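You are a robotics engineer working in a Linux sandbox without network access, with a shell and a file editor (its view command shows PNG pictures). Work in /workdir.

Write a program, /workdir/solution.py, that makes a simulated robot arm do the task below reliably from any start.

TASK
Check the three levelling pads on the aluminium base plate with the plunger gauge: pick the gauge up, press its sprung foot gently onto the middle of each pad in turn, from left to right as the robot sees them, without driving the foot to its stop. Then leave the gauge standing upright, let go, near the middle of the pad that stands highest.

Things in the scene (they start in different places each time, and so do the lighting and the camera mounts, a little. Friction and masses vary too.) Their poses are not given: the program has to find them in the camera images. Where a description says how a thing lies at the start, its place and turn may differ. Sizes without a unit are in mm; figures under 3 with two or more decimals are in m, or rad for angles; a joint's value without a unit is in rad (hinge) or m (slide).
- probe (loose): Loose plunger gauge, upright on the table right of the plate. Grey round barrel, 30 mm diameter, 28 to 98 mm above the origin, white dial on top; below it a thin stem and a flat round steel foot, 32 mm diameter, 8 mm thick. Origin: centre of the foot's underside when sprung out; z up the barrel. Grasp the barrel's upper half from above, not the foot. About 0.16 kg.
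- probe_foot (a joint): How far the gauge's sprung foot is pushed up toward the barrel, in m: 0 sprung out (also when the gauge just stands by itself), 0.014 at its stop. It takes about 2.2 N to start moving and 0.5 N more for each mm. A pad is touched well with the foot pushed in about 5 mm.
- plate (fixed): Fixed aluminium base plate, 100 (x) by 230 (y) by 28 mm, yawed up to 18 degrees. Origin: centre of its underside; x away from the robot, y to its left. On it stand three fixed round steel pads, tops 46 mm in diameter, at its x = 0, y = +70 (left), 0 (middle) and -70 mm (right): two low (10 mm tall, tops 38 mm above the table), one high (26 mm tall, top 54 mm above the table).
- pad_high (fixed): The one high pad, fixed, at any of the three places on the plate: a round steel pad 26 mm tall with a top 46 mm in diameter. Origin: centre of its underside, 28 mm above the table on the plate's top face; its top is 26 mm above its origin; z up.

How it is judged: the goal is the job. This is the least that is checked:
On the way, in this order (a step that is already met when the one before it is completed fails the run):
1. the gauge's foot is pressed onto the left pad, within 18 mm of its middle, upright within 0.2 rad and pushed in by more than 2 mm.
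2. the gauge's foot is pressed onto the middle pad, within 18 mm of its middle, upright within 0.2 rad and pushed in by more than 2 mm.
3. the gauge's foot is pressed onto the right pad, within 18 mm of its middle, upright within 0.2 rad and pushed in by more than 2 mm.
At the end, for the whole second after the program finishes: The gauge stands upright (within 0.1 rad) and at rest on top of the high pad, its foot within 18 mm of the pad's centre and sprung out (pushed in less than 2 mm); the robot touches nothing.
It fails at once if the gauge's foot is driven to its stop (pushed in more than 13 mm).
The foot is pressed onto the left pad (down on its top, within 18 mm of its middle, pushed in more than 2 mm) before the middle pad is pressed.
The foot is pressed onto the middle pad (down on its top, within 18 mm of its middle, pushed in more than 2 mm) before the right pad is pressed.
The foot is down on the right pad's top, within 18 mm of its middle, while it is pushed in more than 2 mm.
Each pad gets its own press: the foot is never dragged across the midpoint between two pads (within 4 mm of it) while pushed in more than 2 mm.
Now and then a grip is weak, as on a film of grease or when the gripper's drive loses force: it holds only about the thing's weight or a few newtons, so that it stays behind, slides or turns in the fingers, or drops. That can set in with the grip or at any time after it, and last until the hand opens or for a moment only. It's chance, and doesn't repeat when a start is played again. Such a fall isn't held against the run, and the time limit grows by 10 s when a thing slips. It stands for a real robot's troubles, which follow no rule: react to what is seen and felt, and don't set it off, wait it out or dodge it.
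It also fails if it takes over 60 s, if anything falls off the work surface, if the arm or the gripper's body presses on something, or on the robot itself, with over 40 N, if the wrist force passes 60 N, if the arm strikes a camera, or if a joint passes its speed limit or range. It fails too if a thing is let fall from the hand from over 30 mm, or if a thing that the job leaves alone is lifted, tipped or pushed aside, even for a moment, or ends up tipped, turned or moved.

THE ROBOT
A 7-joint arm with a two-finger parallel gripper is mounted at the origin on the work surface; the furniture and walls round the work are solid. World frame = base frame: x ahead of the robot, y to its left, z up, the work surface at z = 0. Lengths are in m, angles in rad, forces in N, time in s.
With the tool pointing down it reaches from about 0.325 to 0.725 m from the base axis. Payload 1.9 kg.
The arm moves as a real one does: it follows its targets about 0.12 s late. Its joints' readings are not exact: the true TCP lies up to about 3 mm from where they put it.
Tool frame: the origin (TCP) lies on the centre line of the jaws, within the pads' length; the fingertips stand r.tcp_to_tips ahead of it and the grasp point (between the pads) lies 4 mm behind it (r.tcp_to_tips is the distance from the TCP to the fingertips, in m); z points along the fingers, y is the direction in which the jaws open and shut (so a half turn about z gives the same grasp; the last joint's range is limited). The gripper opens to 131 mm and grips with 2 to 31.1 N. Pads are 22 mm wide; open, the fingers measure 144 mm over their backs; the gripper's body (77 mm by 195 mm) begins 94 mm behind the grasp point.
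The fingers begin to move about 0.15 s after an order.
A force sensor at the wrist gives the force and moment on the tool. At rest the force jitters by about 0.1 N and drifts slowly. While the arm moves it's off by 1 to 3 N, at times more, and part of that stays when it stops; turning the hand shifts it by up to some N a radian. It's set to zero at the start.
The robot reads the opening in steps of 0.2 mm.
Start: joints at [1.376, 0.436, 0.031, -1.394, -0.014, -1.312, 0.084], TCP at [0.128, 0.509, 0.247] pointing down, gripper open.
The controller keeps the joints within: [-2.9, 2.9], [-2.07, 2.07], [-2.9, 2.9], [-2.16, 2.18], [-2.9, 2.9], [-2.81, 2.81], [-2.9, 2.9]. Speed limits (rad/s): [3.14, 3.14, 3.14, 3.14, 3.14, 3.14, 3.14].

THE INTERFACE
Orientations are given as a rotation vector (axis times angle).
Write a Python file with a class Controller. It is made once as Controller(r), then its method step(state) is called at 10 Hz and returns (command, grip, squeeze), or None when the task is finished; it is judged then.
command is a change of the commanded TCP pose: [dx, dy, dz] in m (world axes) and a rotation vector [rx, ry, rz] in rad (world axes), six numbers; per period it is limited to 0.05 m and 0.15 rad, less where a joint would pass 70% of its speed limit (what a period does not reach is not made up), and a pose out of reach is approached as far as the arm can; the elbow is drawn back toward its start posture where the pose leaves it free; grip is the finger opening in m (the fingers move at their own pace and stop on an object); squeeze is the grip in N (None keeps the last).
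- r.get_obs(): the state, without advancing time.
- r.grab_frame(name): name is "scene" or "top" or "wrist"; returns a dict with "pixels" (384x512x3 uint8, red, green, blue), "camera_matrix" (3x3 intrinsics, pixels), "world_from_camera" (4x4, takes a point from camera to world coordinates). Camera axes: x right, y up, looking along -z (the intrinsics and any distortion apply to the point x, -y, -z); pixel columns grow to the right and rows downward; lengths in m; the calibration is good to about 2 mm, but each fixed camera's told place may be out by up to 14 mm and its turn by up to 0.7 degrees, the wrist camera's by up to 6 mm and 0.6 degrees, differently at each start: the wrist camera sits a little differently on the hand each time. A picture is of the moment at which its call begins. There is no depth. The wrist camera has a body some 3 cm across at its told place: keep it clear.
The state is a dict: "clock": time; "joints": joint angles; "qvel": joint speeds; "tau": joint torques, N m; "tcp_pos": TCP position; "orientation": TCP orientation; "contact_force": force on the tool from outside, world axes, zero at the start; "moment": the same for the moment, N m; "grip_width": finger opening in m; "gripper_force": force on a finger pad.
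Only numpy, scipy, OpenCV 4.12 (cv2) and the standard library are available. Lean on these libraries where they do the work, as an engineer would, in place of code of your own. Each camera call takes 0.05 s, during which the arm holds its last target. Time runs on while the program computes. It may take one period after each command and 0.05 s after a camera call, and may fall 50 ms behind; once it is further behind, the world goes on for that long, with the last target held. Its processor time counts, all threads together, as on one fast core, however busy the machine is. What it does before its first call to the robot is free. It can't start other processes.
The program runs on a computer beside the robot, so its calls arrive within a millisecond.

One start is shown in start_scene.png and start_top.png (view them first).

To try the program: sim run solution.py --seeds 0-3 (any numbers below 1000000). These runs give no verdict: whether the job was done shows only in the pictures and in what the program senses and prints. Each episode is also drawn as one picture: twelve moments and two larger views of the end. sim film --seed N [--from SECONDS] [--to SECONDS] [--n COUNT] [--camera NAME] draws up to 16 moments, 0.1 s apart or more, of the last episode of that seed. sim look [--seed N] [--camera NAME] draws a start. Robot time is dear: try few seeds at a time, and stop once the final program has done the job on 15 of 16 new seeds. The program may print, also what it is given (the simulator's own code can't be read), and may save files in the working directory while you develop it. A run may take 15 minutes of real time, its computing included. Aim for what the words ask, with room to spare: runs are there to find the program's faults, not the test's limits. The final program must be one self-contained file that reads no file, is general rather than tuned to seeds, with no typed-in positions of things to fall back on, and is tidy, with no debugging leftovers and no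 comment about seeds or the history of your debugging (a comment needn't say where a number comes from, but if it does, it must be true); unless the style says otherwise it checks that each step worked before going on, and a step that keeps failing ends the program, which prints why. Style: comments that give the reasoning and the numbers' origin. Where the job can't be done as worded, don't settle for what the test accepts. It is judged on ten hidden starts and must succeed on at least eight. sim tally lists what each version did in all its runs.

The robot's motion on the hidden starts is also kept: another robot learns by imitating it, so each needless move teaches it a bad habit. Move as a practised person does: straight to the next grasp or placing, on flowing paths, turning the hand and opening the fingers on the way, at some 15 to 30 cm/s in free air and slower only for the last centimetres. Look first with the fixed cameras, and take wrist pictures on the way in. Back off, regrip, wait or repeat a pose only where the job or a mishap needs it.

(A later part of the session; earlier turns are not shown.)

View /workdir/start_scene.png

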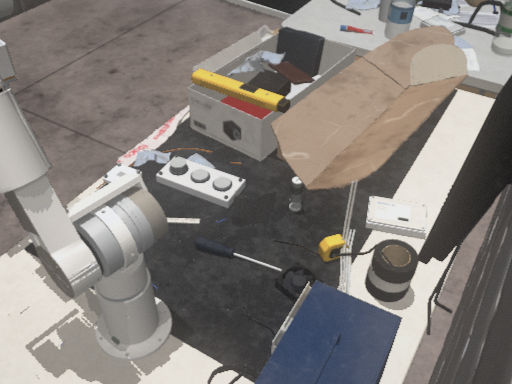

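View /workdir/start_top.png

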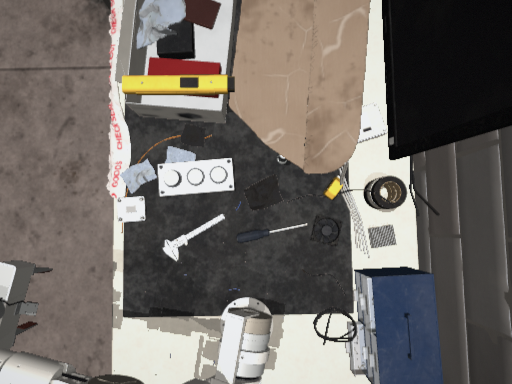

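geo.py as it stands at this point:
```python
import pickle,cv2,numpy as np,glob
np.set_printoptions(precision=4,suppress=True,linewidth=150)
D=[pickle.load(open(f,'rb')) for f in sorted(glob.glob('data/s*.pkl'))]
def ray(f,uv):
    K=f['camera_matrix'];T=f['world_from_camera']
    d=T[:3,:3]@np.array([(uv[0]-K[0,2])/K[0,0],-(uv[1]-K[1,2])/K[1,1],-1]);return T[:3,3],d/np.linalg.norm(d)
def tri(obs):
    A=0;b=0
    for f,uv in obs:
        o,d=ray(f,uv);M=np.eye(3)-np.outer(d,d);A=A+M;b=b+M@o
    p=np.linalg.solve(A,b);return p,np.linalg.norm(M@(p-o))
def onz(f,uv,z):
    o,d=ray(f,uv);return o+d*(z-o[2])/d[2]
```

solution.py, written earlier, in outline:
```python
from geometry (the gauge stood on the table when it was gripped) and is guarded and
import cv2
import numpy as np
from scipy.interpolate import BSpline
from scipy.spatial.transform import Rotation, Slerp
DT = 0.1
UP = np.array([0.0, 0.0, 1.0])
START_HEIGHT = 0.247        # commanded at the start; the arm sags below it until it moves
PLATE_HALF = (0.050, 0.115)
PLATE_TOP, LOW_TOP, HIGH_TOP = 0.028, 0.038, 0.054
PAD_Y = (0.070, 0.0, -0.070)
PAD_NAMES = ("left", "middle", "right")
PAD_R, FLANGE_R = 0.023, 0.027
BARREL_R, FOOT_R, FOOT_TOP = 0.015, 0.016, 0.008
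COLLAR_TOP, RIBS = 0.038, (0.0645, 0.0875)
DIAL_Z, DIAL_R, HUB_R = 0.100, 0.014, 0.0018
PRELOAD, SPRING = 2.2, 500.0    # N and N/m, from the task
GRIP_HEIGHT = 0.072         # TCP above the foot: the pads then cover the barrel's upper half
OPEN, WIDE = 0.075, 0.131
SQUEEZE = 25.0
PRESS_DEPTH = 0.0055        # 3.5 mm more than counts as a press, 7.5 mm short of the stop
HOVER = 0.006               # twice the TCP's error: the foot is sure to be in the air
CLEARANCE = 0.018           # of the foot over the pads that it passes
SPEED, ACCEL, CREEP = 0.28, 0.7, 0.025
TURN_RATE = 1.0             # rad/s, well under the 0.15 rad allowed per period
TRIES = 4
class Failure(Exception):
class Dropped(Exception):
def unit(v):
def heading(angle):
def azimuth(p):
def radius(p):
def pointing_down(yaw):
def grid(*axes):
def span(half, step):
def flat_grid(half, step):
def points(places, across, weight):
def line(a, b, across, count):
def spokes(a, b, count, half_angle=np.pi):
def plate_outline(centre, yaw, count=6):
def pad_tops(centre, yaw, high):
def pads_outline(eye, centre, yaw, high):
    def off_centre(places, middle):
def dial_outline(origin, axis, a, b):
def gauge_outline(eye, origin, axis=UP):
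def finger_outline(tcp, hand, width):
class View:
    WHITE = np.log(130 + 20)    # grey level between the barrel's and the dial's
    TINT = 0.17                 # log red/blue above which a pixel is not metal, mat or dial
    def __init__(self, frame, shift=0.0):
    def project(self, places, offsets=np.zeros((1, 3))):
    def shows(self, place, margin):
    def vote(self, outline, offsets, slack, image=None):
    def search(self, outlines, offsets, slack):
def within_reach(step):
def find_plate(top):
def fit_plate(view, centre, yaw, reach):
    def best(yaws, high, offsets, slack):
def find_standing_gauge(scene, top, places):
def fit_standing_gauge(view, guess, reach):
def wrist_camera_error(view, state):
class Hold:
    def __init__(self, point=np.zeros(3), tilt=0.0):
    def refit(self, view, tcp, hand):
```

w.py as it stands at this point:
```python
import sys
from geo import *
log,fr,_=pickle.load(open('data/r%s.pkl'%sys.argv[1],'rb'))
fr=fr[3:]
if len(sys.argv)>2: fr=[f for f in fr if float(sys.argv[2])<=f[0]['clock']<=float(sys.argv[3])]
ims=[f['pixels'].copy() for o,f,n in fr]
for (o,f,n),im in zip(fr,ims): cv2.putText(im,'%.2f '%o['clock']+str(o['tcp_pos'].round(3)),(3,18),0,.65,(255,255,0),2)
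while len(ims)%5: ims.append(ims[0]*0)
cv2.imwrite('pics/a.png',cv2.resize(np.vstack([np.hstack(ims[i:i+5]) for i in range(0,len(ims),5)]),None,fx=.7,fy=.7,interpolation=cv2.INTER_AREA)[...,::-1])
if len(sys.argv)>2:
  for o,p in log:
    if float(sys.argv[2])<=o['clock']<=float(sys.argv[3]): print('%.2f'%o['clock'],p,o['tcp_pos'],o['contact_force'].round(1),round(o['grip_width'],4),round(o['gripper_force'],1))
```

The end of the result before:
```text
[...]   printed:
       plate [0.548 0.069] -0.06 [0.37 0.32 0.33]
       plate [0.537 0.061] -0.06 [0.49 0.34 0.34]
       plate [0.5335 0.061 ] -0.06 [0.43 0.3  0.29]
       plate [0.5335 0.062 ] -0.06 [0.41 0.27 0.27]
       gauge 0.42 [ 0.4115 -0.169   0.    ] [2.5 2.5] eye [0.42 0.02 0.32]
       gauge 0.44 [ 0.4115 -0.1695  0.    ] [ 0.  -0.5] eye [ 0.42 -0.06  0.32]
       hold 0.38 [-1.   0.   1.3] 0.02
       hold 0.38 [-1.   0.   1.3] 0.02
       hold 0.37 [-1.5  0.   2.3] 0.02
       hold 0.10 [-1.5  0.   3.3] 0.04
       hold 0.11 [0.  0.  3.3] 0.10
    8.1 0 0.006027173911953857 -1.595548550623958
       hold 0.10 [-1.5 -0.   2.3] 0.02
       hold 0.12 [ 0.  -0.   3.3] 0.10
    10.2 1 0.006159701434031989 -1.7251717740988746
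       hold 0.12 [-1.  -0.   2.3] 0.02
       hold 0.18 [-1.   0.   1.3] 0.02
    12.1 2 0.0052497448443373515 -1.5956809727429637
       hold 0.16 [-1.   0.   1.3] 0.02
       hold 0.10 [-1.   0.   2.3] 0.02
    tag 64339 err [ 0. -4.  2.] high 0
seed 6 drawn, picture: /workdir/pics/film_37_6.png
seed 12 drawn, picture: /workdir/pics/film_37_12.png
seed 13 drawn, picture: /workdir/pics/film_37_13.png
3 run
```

```bash
cd /workdir; python3 w.py 31662; cp pics/a.png pics/b.png; python3 w.py 64339; cp pics/a.png pics/c.png; python3 w.py 70341 0 12 | sed -n '1,200p'
```

View /workdir/pics/b.png

View /workdir/pics/c.png

```text
0.00 [0.1299 0.5062 0.2468] [0.127  0.509  0.2415] [0. 0. 0.] 0.1312 0.0
0.33 [0.137  0.4992 0.2463] [0.127  0.509  0.2415] [-0.2 -0.  -0.1] 0.1312 0.0
0.42 [0.1493 0.4869 0.2454] [0.1299 0.5066 0.2427] [-0.5  0.8  0.6] 0.131 0.0
0.53 [0.1664 0.4695 0.244 ] [0.1377 0.4995 0.2438] [-1.1  0.3  0.3] 0.131 0.0
0.62 [0.1856 0.4493 0.2424] [0.15   0.4875 0.2439] [0.3 0.9 0.1] 0.131 0.0
0.72 [0.2044 0.4287 0.2406] [0.1667 0.4708 0.243 ] [-0.2  0.3  1.6] 0.131 0.0
0.82 [0.2227 0.4077 0.2386] [0.1859 0.451  0.2418] [-0.6 -0.1  1.2] 0.131 0.0
0.93 [0.2406 0.3863 0.2365] [0.2048 0.4305 0.2403] [-0.7  1.  -0.7] 0.131 0.0
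1.02 [0.2579 0.3645 0.2342] [0.2231 0.4096 0.2385] [-0.2  1.1 -0.5] 0.131 0.0
1.12 [0.2747 0.3422 0.2318] [0.2411 0.3882 0.2366] [1.3 1.3 0.5] 0.131 0.0
1.23 [0.2907 0.3195 0.2291] [0.2584 0.3664 0.2344] [ 3.2 -0.4  0.2] 0.131 0.0
1.32 [0.3059 0.2962 0.2262] [0.2752 0.3441 0.232 ] [2.2 0.6 1.1] 0.131 0.0
1.43 [0.3203 0.2724 0.2231] [0.2912 0.3214 0.2294] [-0.6  1.1  0.7] 0.131 0.0
1.52 [0.3336 0.2481 0.2197] [0.3066 0.2982 0.2266] [ 0.4 -1.3  2. ] 0.131 0.0
1.62 [0.3458 0.2232 0.216 ] [0.321  0.2745 0.2235] [-1.7 -0.   0.2] 0.131 0.0
1.73 [0.3566 0.1977 0.212 ] [0.3344 0.2502 0.2202] [-1.4  0.4 -0. ] 0.131 0.0
1.82 [0.3644 0.1697 0.2077] [0.3466 0.2253 0.2166] [-1.1  0.2  0.1] 0.131 0.0
1.98 [0.3708 0.1417 0.203 ] [0.3588 0.1956 0.2119] [-1.1  1.4 -0.6] 0.131 0.0
2.08 [0.3756 0.1137 0.1979] [0.3658 0.172  0.2082] [-2.5  0.3 -0.5] 0.131 0.0
2.17 [0.3782 0.0858 0.1925] [0.3722 0.1441 0.2037] [ 0.3 -0.1 -1.4] 0.131 0.0
2.33 [0.3791 0.0579 0.1868] [0.3774 0.1117 0.1979] [-0.7  1.1 -0.1] 0.131 0.0
2.42 [0.3802 0.0302 0.1811] [0.3801 0.0878 0.1932] [ 0.7  0.4 -0.1] 0.131 0.0
2.52 [0.3819 0.0026 0.1755] [0.3813 0.0604 0.1882] [ 2.3 -0.2  1.9] 0.131 0.0
2.62 [ 0.3842 -0.025   0.1701] [0.3825 0.0326 0.1828] [-0.4  0.9  1.4] 0.131 0.0
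2.73 [ 0.3874 -0.0524  0.165 ] [0.3842 0.0051 0.1772] [ 1.   0.6 -1.8] 0.131 0.0
2.83 [ 0.3916 -0.0797  0.1601] [ 0.386  -0.0225  0.1715] [-0.8 -1.7  2.5] 0.131 0.0
2.92 [ 0.3974 -0.1068  0.1556] [ 0.3888 -0.0498  0.1661] [-1.3 -0.6 -2.7] 0.131 0.0
3.02 [ 0.405  -0.1309  0.152 ] [ 0.393  -0.0772  0.1612] [-1.9  0.1 -0.3] 0.131 0.0
3.17 [ 0.4158 -0.1513  0.1501] [ 0.3982 -0.1086  0.1557] [-1.1  2.8  1. ] 0.131 0.0
3.27 [ 0.4317 -0.1699  0.1499] [ 0.4063 -0.1292  0.153 ] [-1.6 -2.2  0.2] 0.131 0.0
3.38 [ 0.4491 -0.1903  0.1493] [ 0.4165 -0.1497  0.1509] [-1.4  0.6  0.5] 0.131 0.0
3.52 [ 0.463  -0.2065  0.148 ] [ 0.4328 -0.1712  0.1494] [-1.1  0.5 -2.3] 0.131 0.0
3.62 [ 0.4721 -0.2172  0.1444] [ 0.449  -0.1885  0.1492] [-0.9 -0.5  1.5] 0.131 0.0
3.73 [ 0.4771 -0.223   0.1358] [ 0.4621 -0.2049  0.147 ] [ 0.7 -0.6  0.3] 0.131 0.0
3.88 [ 0.4787 -0.2247  0.1208] [ 0.4719 -0.2178  0.142 ] [-1.3  0.2  0.1] 0.1177 0.0
3.98 [ 0.4786 -0.2245  0.1019] [ 0.4779 -0.2222  0.1353] [0.5 0.8 0.6] 0.0972 0.0
4.08 [ 0.4786 -0.2244  0.089 ] [ 0.4801 -0.2244  0.121 ] [-1.5 -0.9  0.8] 0.0791 0.0
4.17 [ 0.4786 -0.2243  0.0814] [ 0.4799 -0.224   0.1032] [ 0.1  1.1 -0.4] 0.0756 0.0
4.28 [ 0.4785 -0.2241  0.0755] [ 0.4795 -0.2235  0.0896] [0.  1.1 0. ] 0.075 0.0
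4.38 [ 0.4785 -0.224   0.072 ] [ 0.4798 -0.2238  0.0815] [ 0.2  1.2 -0. ] 0.075 0.0
4.47 [ 0.4785 -0.224   0.072 ] [ 0.48   -0.2239  0.0759] [-0.5 -0.5 -0.4] 0.075 0.0
4.58 [ 0.4785 -0.224   0.072 ] [ 0.4798 -0.2237  0.0724] [-0.6 -0.5  0.3] 0.075 0.0
4.67 [ 0.4785 -0.224   0.072 ] [ 0.48   -0.224   0.0718] [-0.7 -0.3  0.7] 0.0703 0.0
4.78 [ 0.4785 -0.224   0.072 ] [ 0.4797 -0.2238  0.0711] [-0.6 -0.2  0.4] 0.0518 0.0
4.88 [ 0.4785 -0.224   0.072 ] [ 0.4796 -0.224   0.0712] [-1.3 -0.7  0.5] 0.0306 0.1
4.97 [ 0.4797 -0.2239  0.0746] [ 0.4797 -0.2239  0.0712] [-0.8 -0.3 -0.7] 0.0295 25.0
5.12 [ 0.4797 -0.2239  0.0846] [ 0.4796 -0.2237  0.0714] [-0.2 -0.5 -2.2] 0.0295 25.0
5.22 [ 0.4797 -0.2239  0.1011] [ 0.4785 -0.223   0.0744] [-1.8 -0.2 -2.5] 0.0295 25.0
5.33 [ 0.4797 -0.2239  0.1228] [ 0.4787 -0.2234  0.0843] [-0.1  0.  -3.3] 0.0295 25.0
5.42 [ 0.4796 -0.2226  0.1396] [ 0.4793 -0.2237  0.1009] [ 0.1 -0.8 -2. ] 0.0295 25.0
5.53 [ 0.4792 -0.2168  0.1492] [ 0.4798 -0.2239  0.1213] [0.2 0.3 0.9] 0.0295 25.0
5.67 [ 0.4783 -0.2064  0.1531] [ 0.4804 -0.2232  0.1416] [ 0.7 -0.2  0.2] 0.0295 25.0
5.78 [ 0.477  -0.1896  0.1532] [ 0.4781 -0.2176  0.1477] [-2.2 -1.  -0.6] 0.0295 25.0
5.88 [ 0.4752 -0.1662  0.1532] [ 0.4791 -0.2073  0.1531] [ 0.7 -0.4 -1.1] 0.0295 25.0
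5.97 [ 0.4731 -0.139   0.1532] [ 0.4767 -0.19    0.1532] [-0.4  0.6 -1. ] 0.0295 25.0
6.08 [ 0.471  -0.1118  0.1532] [ 0.4752 -0.1671  0.1535] [-1.8 -0.6  0.8] 0.0295 25.0
6.17 [ 0.4689 -0.0846  0.1532] [ 0.4734 -0.1403  0.1537] [-1.4 -0.7 -1.9] 0.0295 25.0
6.28 [ 0.4666 -0.0571  0.1542] [ 0.4714 -0.1131  0.154 ] [-0.4 -0.   0.9] 0.0295 25.0
6.42 [ 0.4643 -0.0297  0.155 ] [ 0.4696 -0.0808  0.1543] [ 0.6  1.1 -0.9] 0.0295 25.0
6.53 [ 0.4621 -0.0023  0.1555] [ 0.4662 -0.0595  0.155 ] [-1.8 -0.9 -2. ] 0.0295 25.0
6.62 [0.4599 0.0251 0.156 ] [ 0.4648 -0.0308  0.1559] [-1.5 -2.3 -2.4] 0.0295 25.0
6.72 [0.4577 0.0524 0.1563] [ 0.4624 -0.0041  0.1566] [ 0.2  2.1 -1. ] 0.0295 25.0
6.83 [0.4556 0.0796 0.1565] [0.4602 0.0235 0.1571] [ 0.6 -0.8  0.6] 0.0295 25.0
6.92 [0.4534 0.1069 0.1567] [0.4581 0.0506 0.1574] [ 0.3 -0.7  0.1] 0.0295 25.0
7.03 [0.4513 0.1341 0.1568] [0.4553 0.0778 0.1573] [-1.8  0.6 -1.2] 0.0295 25.0
7.17 [0.4492 0.1614 0.1569] [0.4527 0.1103 0.1581] [-0.4 -0.7 -0.8] 0.0295 25.0
7.28 [0.4471 0.1886 0.157 ] [0.4512 0.1309 0.1583] [-0.2 -1.4 -1.1] 0.0295 25.0
7.38 [0.445  0.2148 0.1571] [0.4489 0.1598 0.1583] [-0.   0.8 -0.8] 0.0295 25.0
7.47 [0.4434 0.2351 0.1571] [0.4469 0.1861 0.1583] [ 1.4 -1.7 -1.8] 0.0295 25.0
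7.58 [0.4424 0.2487 0.1565] [0.4446 0.2126 0.1582] [-1.3 -1.6 -1.7] 0.0295 25.0
7.67 [0.4417 0.2572 0.1508] [0.4426 0.2335 0.1579] [ 0.5  0.8 -1.5] 0.0295 25.0
7.78 [0.4412 0.2624 0.1393] [0.4417 0.2478 0.1569] [-0.3  0.6 -0.6] 0.0295 25.0
7.92 [0.4409 0.264  0.1314] [0.4408 0.2573 0.1499] [-0.8 -0.6 -0.8] 0.0295 25.0
8.03 [0.4407 0.2647 0.1246] [0.4421 0.262  0.1414] [-0.3  0.2 -2. ] 0.0295 25.0
8.12 [0.4406 0.2651 0.1192] [0.4405 0.2638 0.1318] [-1.2 -0.1 -1.1] 0.0295 25.0
8.22 [0.4406 0.2651 0.1167] [0.4411 0.2641 0.1254] [-0.   0.3 -1.5] 0.0295 25.0
8.32 [0.4406 0.2651 0.1142] [0.4406 0.2647 0.1201] [-0.7  0.2 -1.1] 0.0295 25.0
8.43 [0.4406 0.2651 0.1117] [0.4408 0.2649 0.1173] [-0.5  0.8 -1. ] 0.0295 25.0
8.53 [0.4406 0.2651 0.1092] [0.4409 0.265  0.1149] [-0.8  0.3 -0.8] 0.0295 25.0
8.62 [0.4406 0.2651 0.1077] [0.4408 0.2651 0.1123] [-0.7  0.1 -1.1] 0.0295 25.0
8.72 [0.4406 0.2651 0.1077] [0.4407 0.2651 0.1099] [-0.6  0.1 -0.9] 0.0295 25.0
8.82 [0.4406 0.2651 0.1077] [0.441  0.2652 0.1091] [-1.   0.   1.8] 0.0295 25.0
8.93 [0.4406 0.2651 0.1077] [0.4412 0.2653 0.1088] [-1.  -0.1  1.8] 0.0295 25.0
9.03 [0.4401 0.266  0.111 ] [0.4412 0.2653 0.1086] [-0.5  0.1  2.1] 0.0295 25.0
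9.18 [0.4388 0.2685 0.1208] [0.4412 0.2653 0.1085] [-0.1 -0.1  1.7] 0.0295 24.9
9.28 [0.4379 0.2704 0.1349] [0.4388 0.2651 0.1101] [-0.4 -0.9 -2.1] 0.0295 25.0
9.38 [0.4379 0.2684 0.1436] [0.4373 0.2675 0.1189] [ 1.9 -0.7 -2.1] 0.0295 25.0
9.47 [0.4383 0.26   0.1483] [0.438  0.2706 0.1334] [-1.   1.4 -1. ] 0.0295 25.0
9.57 [0.4389 0.2439 0.1491] [0.4379 0.269  0.1428] [-1.   1.  -1.2] 0.0295 25.0
9.72 [0.4398 0.2234 0.1491] [0.4393 0.2587 0.149 ] [-0.5  0.9 -1.7] 0.0295 25.0
9.82 [0.4403 0.2088 0.1489] [0.438  0.2454 0.1487] [-1.2  0.6 -0.5] 0.0295 25.0
9.93 [0.4407 0.2008 0.1469] [0.4395 0.2251 0.1495] [-2.6  0.7 -0.1] 0.0295 25.0
10.03 [0.4409 0.1958 0.1424] [0.4405 0.2101 0.1494] [-0.6 -0.8 -1.5] 0.0295 25.0
10.12 [0.4409 0.1946 0.1371] [0.4413 0.2015 0.1474] [-0.  -0.2 -0.3] 0.0295 25.0
10.22 [0.4409 0.1946 0.1346] [0.4412 0.1966 0.1434] [-0.9 -0.8 -0.2] 0.0295 25.0
10.32 [0.4409 0.1946 0.1321] [0.4412 0.1951 0.1385] [-1.  -0.1 -1.8] 0.0295 25.0
10.43 [0.4409 0.1946 0.1296] [0.4409 0.195  0.1352] [-1.2 -0.  -1.6] 0.0295 25.0
10.53 [0.4409 0.1946 0.1271] [0.4413 0.1945 0.1327] [-0.2  0.4 -1.4] 0.0295 25.0
10.62 [0.4409 0.1946 0.1256] [0.4412 0.1946 0.1301] [-0.5 -0.2 -1.1] 0.0295 25.0
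10.72 [0.4409 0.1946 0.1256] [0.4411 0.1946 0.1277] [-0.6 -0.2 -1.5] 0.0295 25.0
10.82 [0.4409 0.1946 0.1256] [0.4409 0.1946 0.1261] [-0.7 -0.1 -1.5] 0.0295 25.0
10.93 [0.4409 0.1946 0.1256] [0.4411 0.1946 0.126 ] [-0.8  0.  -0.9] 0.0295 25.0
11.03 [0.4409 0.1946 0.1286] [0.441  0.1947 0.1259] [-1.1  0.  -1. ] 0.0295 25.0
11.18 [0.441  0.1947 0.1373] [0.4409 0.1946 0.1259] [-0.3 -0.2 -1.1] 0.0295 25.0
11.28 [0.441  0.1942 0.1442] [0.4397 0.1941 0.1279] [-1.2 -0.9 -1.5] 0.0295 25.0
11.38 [0.441  0.1884 0.1479] [0.4409 0.1945 0.1363] [-0.8  0.2 -1.9] 0.0295 25.0
11.47 [0.4409 0.1757 0.1491] [0.4412 0.1943 0.1437] [-0.6  0.5  0.1] 0.0295 25.0
11.57 [0.4409 0.1576 0.1491] [0.4413 0.1895 0.1478] [-0.1  0.2 -1.5] 0.0295 25.0
11.72 [0.4409 0.1429 0.1491] [0.4413 0.1736 0.1495] [ 0.7  1.2 -1. ] 0.0295 25.0
11.82 [0.4409 0.1335 0.1467] [0.4407 0.1597 0.1493] [ 0.8 -0.7 -0.5] 0.0295 25.0
11.93 [0.4409 0.1276 0.1393] [0.4412 0.1434 0.1495] [ 0.5 -1.3 -0.8] 0.0295 25.0
```

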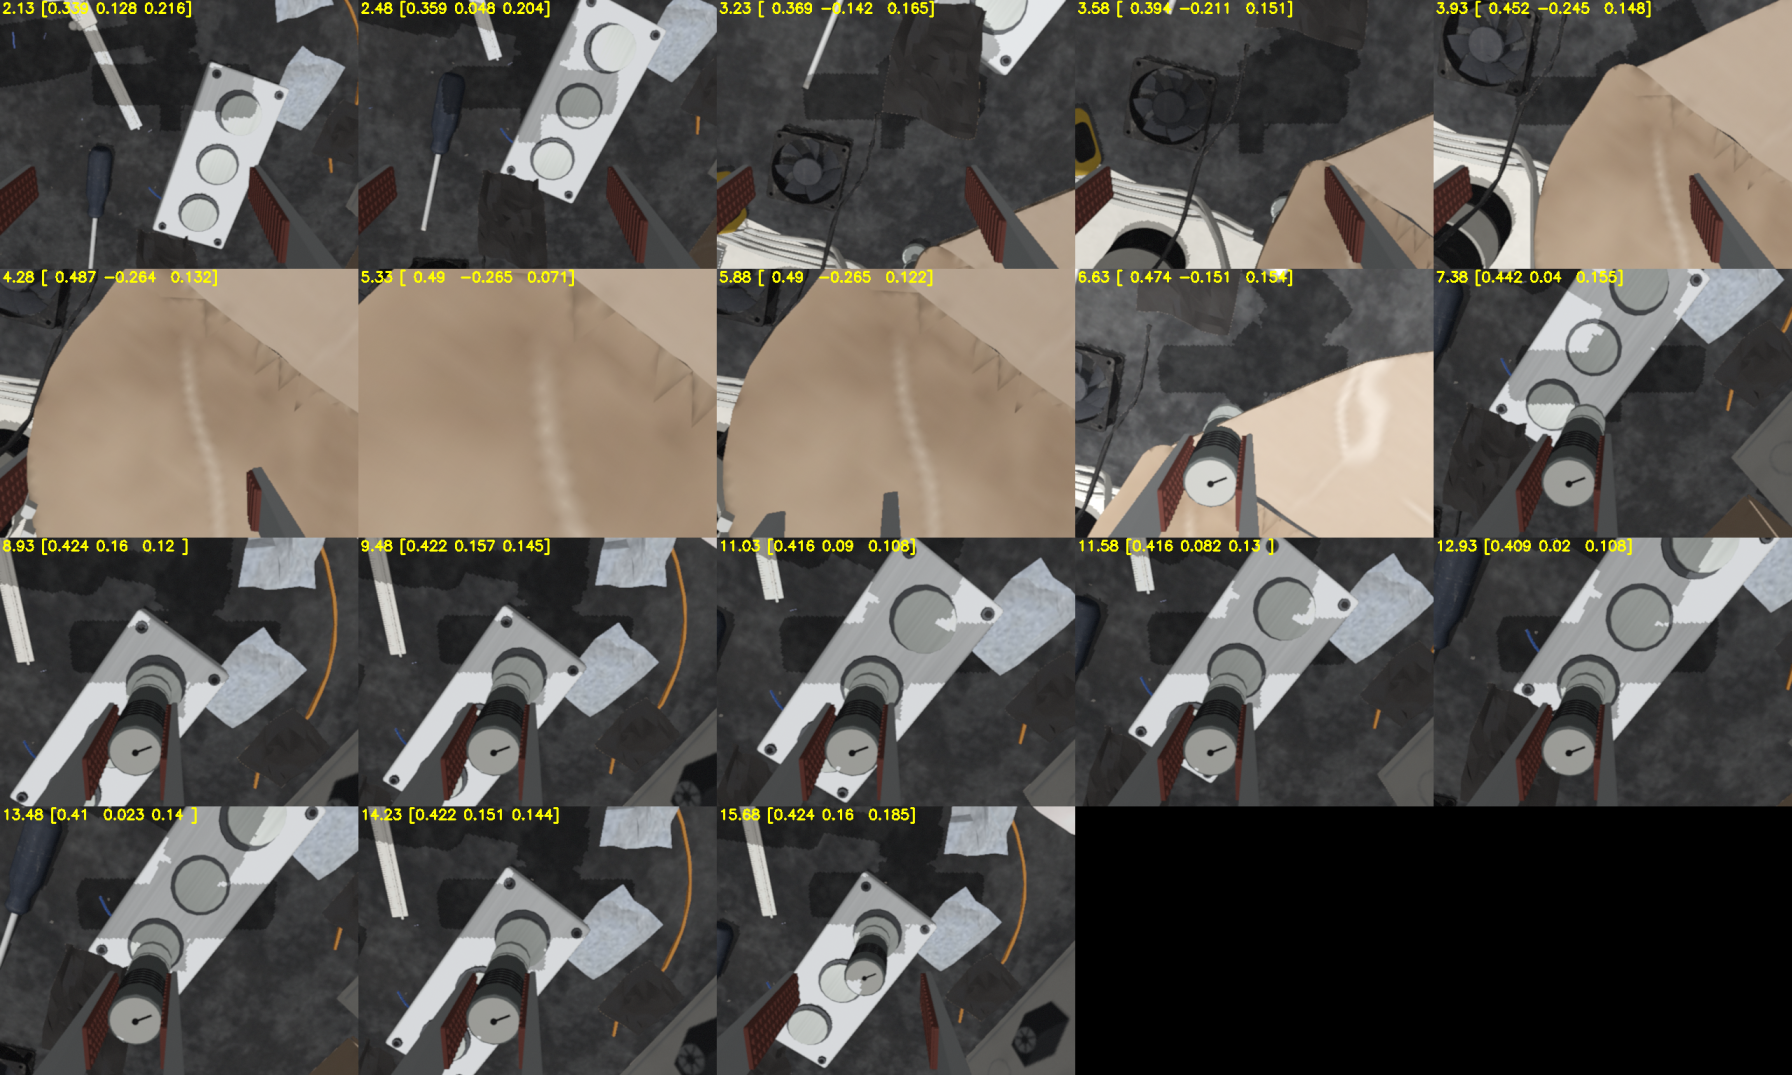

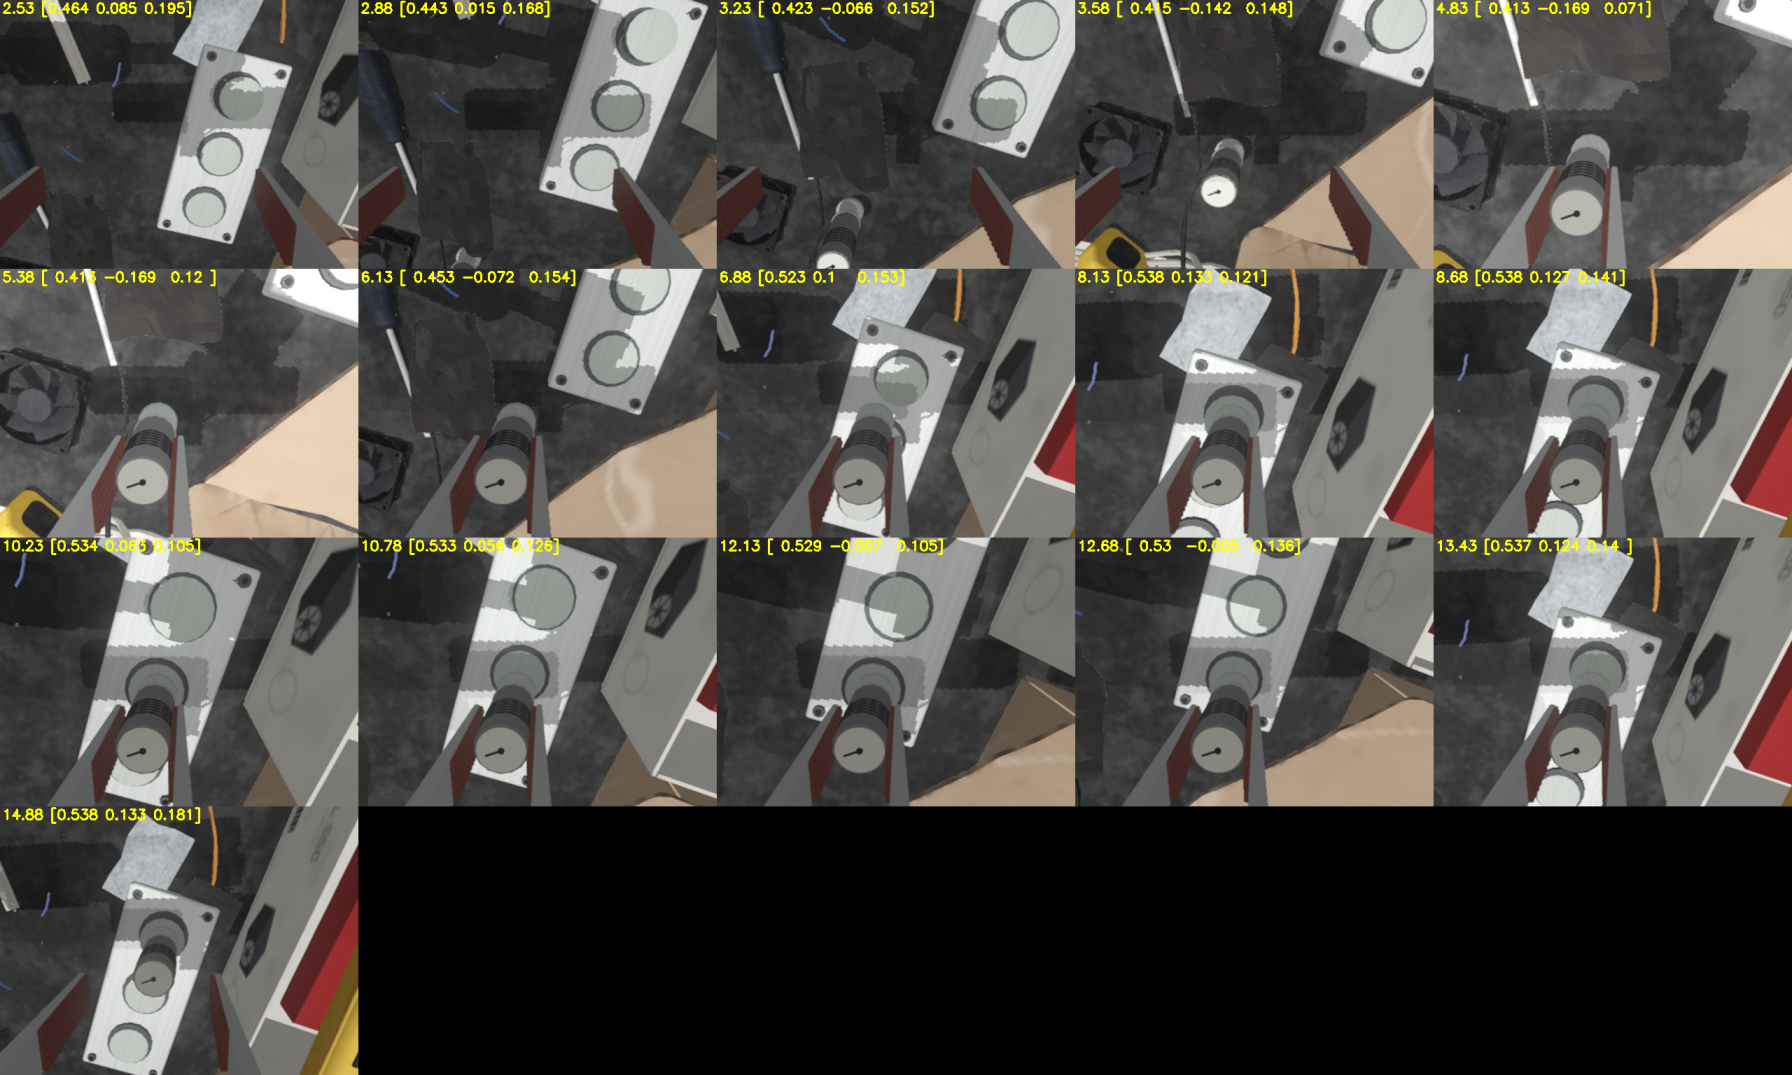

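```bash
cd /workdir; cat > t8.py <<'E'
from geo import *;from solution import *
import solution as S
def outl(eye,origin,axis,dr,bez):
    side = unit(np.cross(axis, eye - origin));front = np.cross(side, axis);arc=spokes(front,side,12,1.1);out=spokes(front,side,32);o8=spokes(front,side,10)
    parts=[points(origin+.1*axis+dr*out,out,1.),points(origin+.101*axis+HUB_R*o8,o8,-1.5)]
    for h,w in ((COLLAR_TOP,1.5),(RIBS[0],1.5),(RIBS[1],-1.5))+(((.098,-1),) if bez else ()): parts.append(points(origin+h*axis+BARREL_R*arc,axis,w))
    return np.vstack(parts)
for dr,bez in((.014,0),(.0135,0),(.0135,1)):
  print(dr,bez)
  for tag in ('70341','31662','64339'):
    log,fr,err=pickle.load(open('data/r%s.pkl'%tag,'rb'));out=[]
    for o,f,n in fr:
        if o['grip_width']>.031: continue
        H=Rotation.from_rotvec(o['orientation']);v=View(f,H.apply(err));ts=span(.06,.02);hs=[Hold(np.zeros(3),t) for t in ts]
        s,i,off=v.search([outl(v.eye,o['tcp_pos']+H.apply(h.foot),H.apply(h.axis),dr,bez) for h in hs],H.apply(grid(span(.005,.0005),span(.001,.0005),span(.006,.001))),.0005)
        if s>.05: out.append('%.2f %s %.2f'%(s,(H.inv().apply(off)*1e3).round(1),ts[i]))
    print('  ',' | '.join(out))
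E
python3 t8.py
```

```text
0.014 0
   0.36 [-1.   0.5  2. ] 0.00 | 0.39 [-0.5  0.5  1. ] 0.00 | 0.38 [-1.5  0.5  3. ] 0.00 | 0.37 [-1.5  0.5  3. ] 0.00 | 0.37 [-1.5  0.5  3. ] 0.00 | 0.38 [-1.5  0.5  3. ] 0.00 | 0.40 [-0.  1. -1.] 0.00 | 0.40 [-0.5  0.5  1. ] 0.00 | 0.40 [-0.5  0.5  1. ] 0.00
   0.33 [-4. -0.  4.] 0.02 | 0.40 [-3.   0.5  1. ] 0.00 | 0.37 [-5.  -0.5  6. ] 0.02 | 0.38 [-5.  -0.5  6. ] 0.02 | 0.37 [-5.  -0.5  6. ] 0.02 | 0.38 [-4.5 -0.5  5. ] 0.02 | 0.40 [-3. -0.  1.] 0.00 | 0.41 [-3.  0.  1.] 0.00 | 0.37 [-5.  -0.5  6. ] 0.02
   0.34 [-1.5 -0.   2. ] 0.02 | 0.34 [-1.5 -0.   2. ] 0.02 | 0.36 [-1.5 -0.   2. ] 0.02 | 0.28 [-2.5 -0.5  5. ] 0.02 | 0.27 [-2.5 -0.5  5. ] 0.02 | 0.26 [-2.5 -0.5  5. ] 0.02 | 0.30 [-2.5 -0.5  5. ] 0.02 | 0.28 [-2.5 -0.5  5. ] 0.02 | 0.35 [-2.  -0.5  4. ] 0.04 | 0.33 [-1.5  0.   2. ] 0.02 | 0.26 [-2.5 -0.5  5. ] 0.02
0.0135 0
   0.36 [-1.   0.5  2. ] 0.02 | 0.39 [-0.  1. -1.] 0.00 | 0.38 [-1.   0.5  2. ] 0.02 | 0.37 [-1.   0.5  2. ] 0.02 | 0.37 [-2. -0.  4.] 0.02 | 0.38 [-0.5  1.  -0. ] 0.00 | 0.41 [-0.  1. -1.] 0.00 | 0.41 [-0.  1. -1.] 0.00 | 0.40 [-0.  1. -1.] 0.00
   0.34 [-3.   0.5  1. ] 0.00 | 0.42 [-2.5  0.5  0. ] 0.00 | 0.39 [-3.5  0.   2. ] 0.00 | 0.39 [-3.   0.5  1. ] 0.00 | 0.38 [-3.5  0.   2. ] 0.00 | 0.39 [-3.5 -0.   2. ] 0.00 | 0.42 [-2.5  0.5 -0. ] 0.00 | 0.41 [-2.5  0.5  0. ] 0.00 | 0.38 [-3.5 -0.   2. ] 0.00
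   0.37 [-1. -0.  1.] 0.02 | 0.38 [-0.5 -0.  -0. ] 0.02 | 0.39 [-1.  0.  1.] 0.02 | 0.31 [-2.  -0.5  3. ] 0.02 | 0.31 [-2.  -0.5  3. ] 0.02 | 0.30 [-2.  -0.5  3. ] 0.02 | 0.34 [-2.  -0.5  3. ] 0.02 | 0.31 [-2.  -0.5  4. ] 0.04 | 0.38 [-1. -0.  1.] 0.02 | 0.37 [-0.5  0.   0. ] 0.02 | 0.31 [-1.5 -0.5  3. ] 0.02
0.0135 1
   0.33 [-1.   0.5  2. ] 0.02 | 0.35 [-1.   0.5  2. ] 0.02 | 0.34 [-1.   0.5  2. ] 0.02 | 0.33 [-2. -0.  4.] 0.02 | 0.34 [-2. -0.  4.] 0.02 | 0.34 [-2.  0.  4.] 0.02 | 0.36 [-0.  1. -1.] 0.00 | 0.36 [-0.  1. -1.] 0.00 | 0.36 [-0.  1. -1.] 0.00
   0.30 [-3.5 -0.   3. ] 0.04 | 0.36 [-3.5  0.   2. ] 0.02 | 0.34 [-3.5  0.   2. ] 0.00 | 0.34 [-4.  0.  3.] 0.02 | 0.33 [-4.  0.  3.] 0.02 | 0.34 [-4. -0.  3.] 0.02 | 0.37 [-3.5  0.   2. ] 0.02 | 0.37 [-3.5  0.   2. ] 0.02 | 0.34 [-4. -0.  3.] 0.02
   0.32 [-1. -0.  1.] 0.02 | 0.33 [-0.5 -0.  -0. ] 0.02 | 0.34 [-1.  0.  1.] 0.02 | 0.26 [-2.  -0.5  3. ] 0.02 | 0.27 [-2.  -0.5  3. ] 0.02 | 0.25 [-2.  -0.5  3. ] 0.02 | 0.29 [-2.  -0.5  3. ] 0.02 | 0.27 [-2.  -0.5  4. ] 0.04 | 0.33 [-1. -0.  1.] 0.02 | 0.32 [-0.5  0.   0. ] 0.02 | 0.27 [-1.5 -0.5  3. ] 0.02
```

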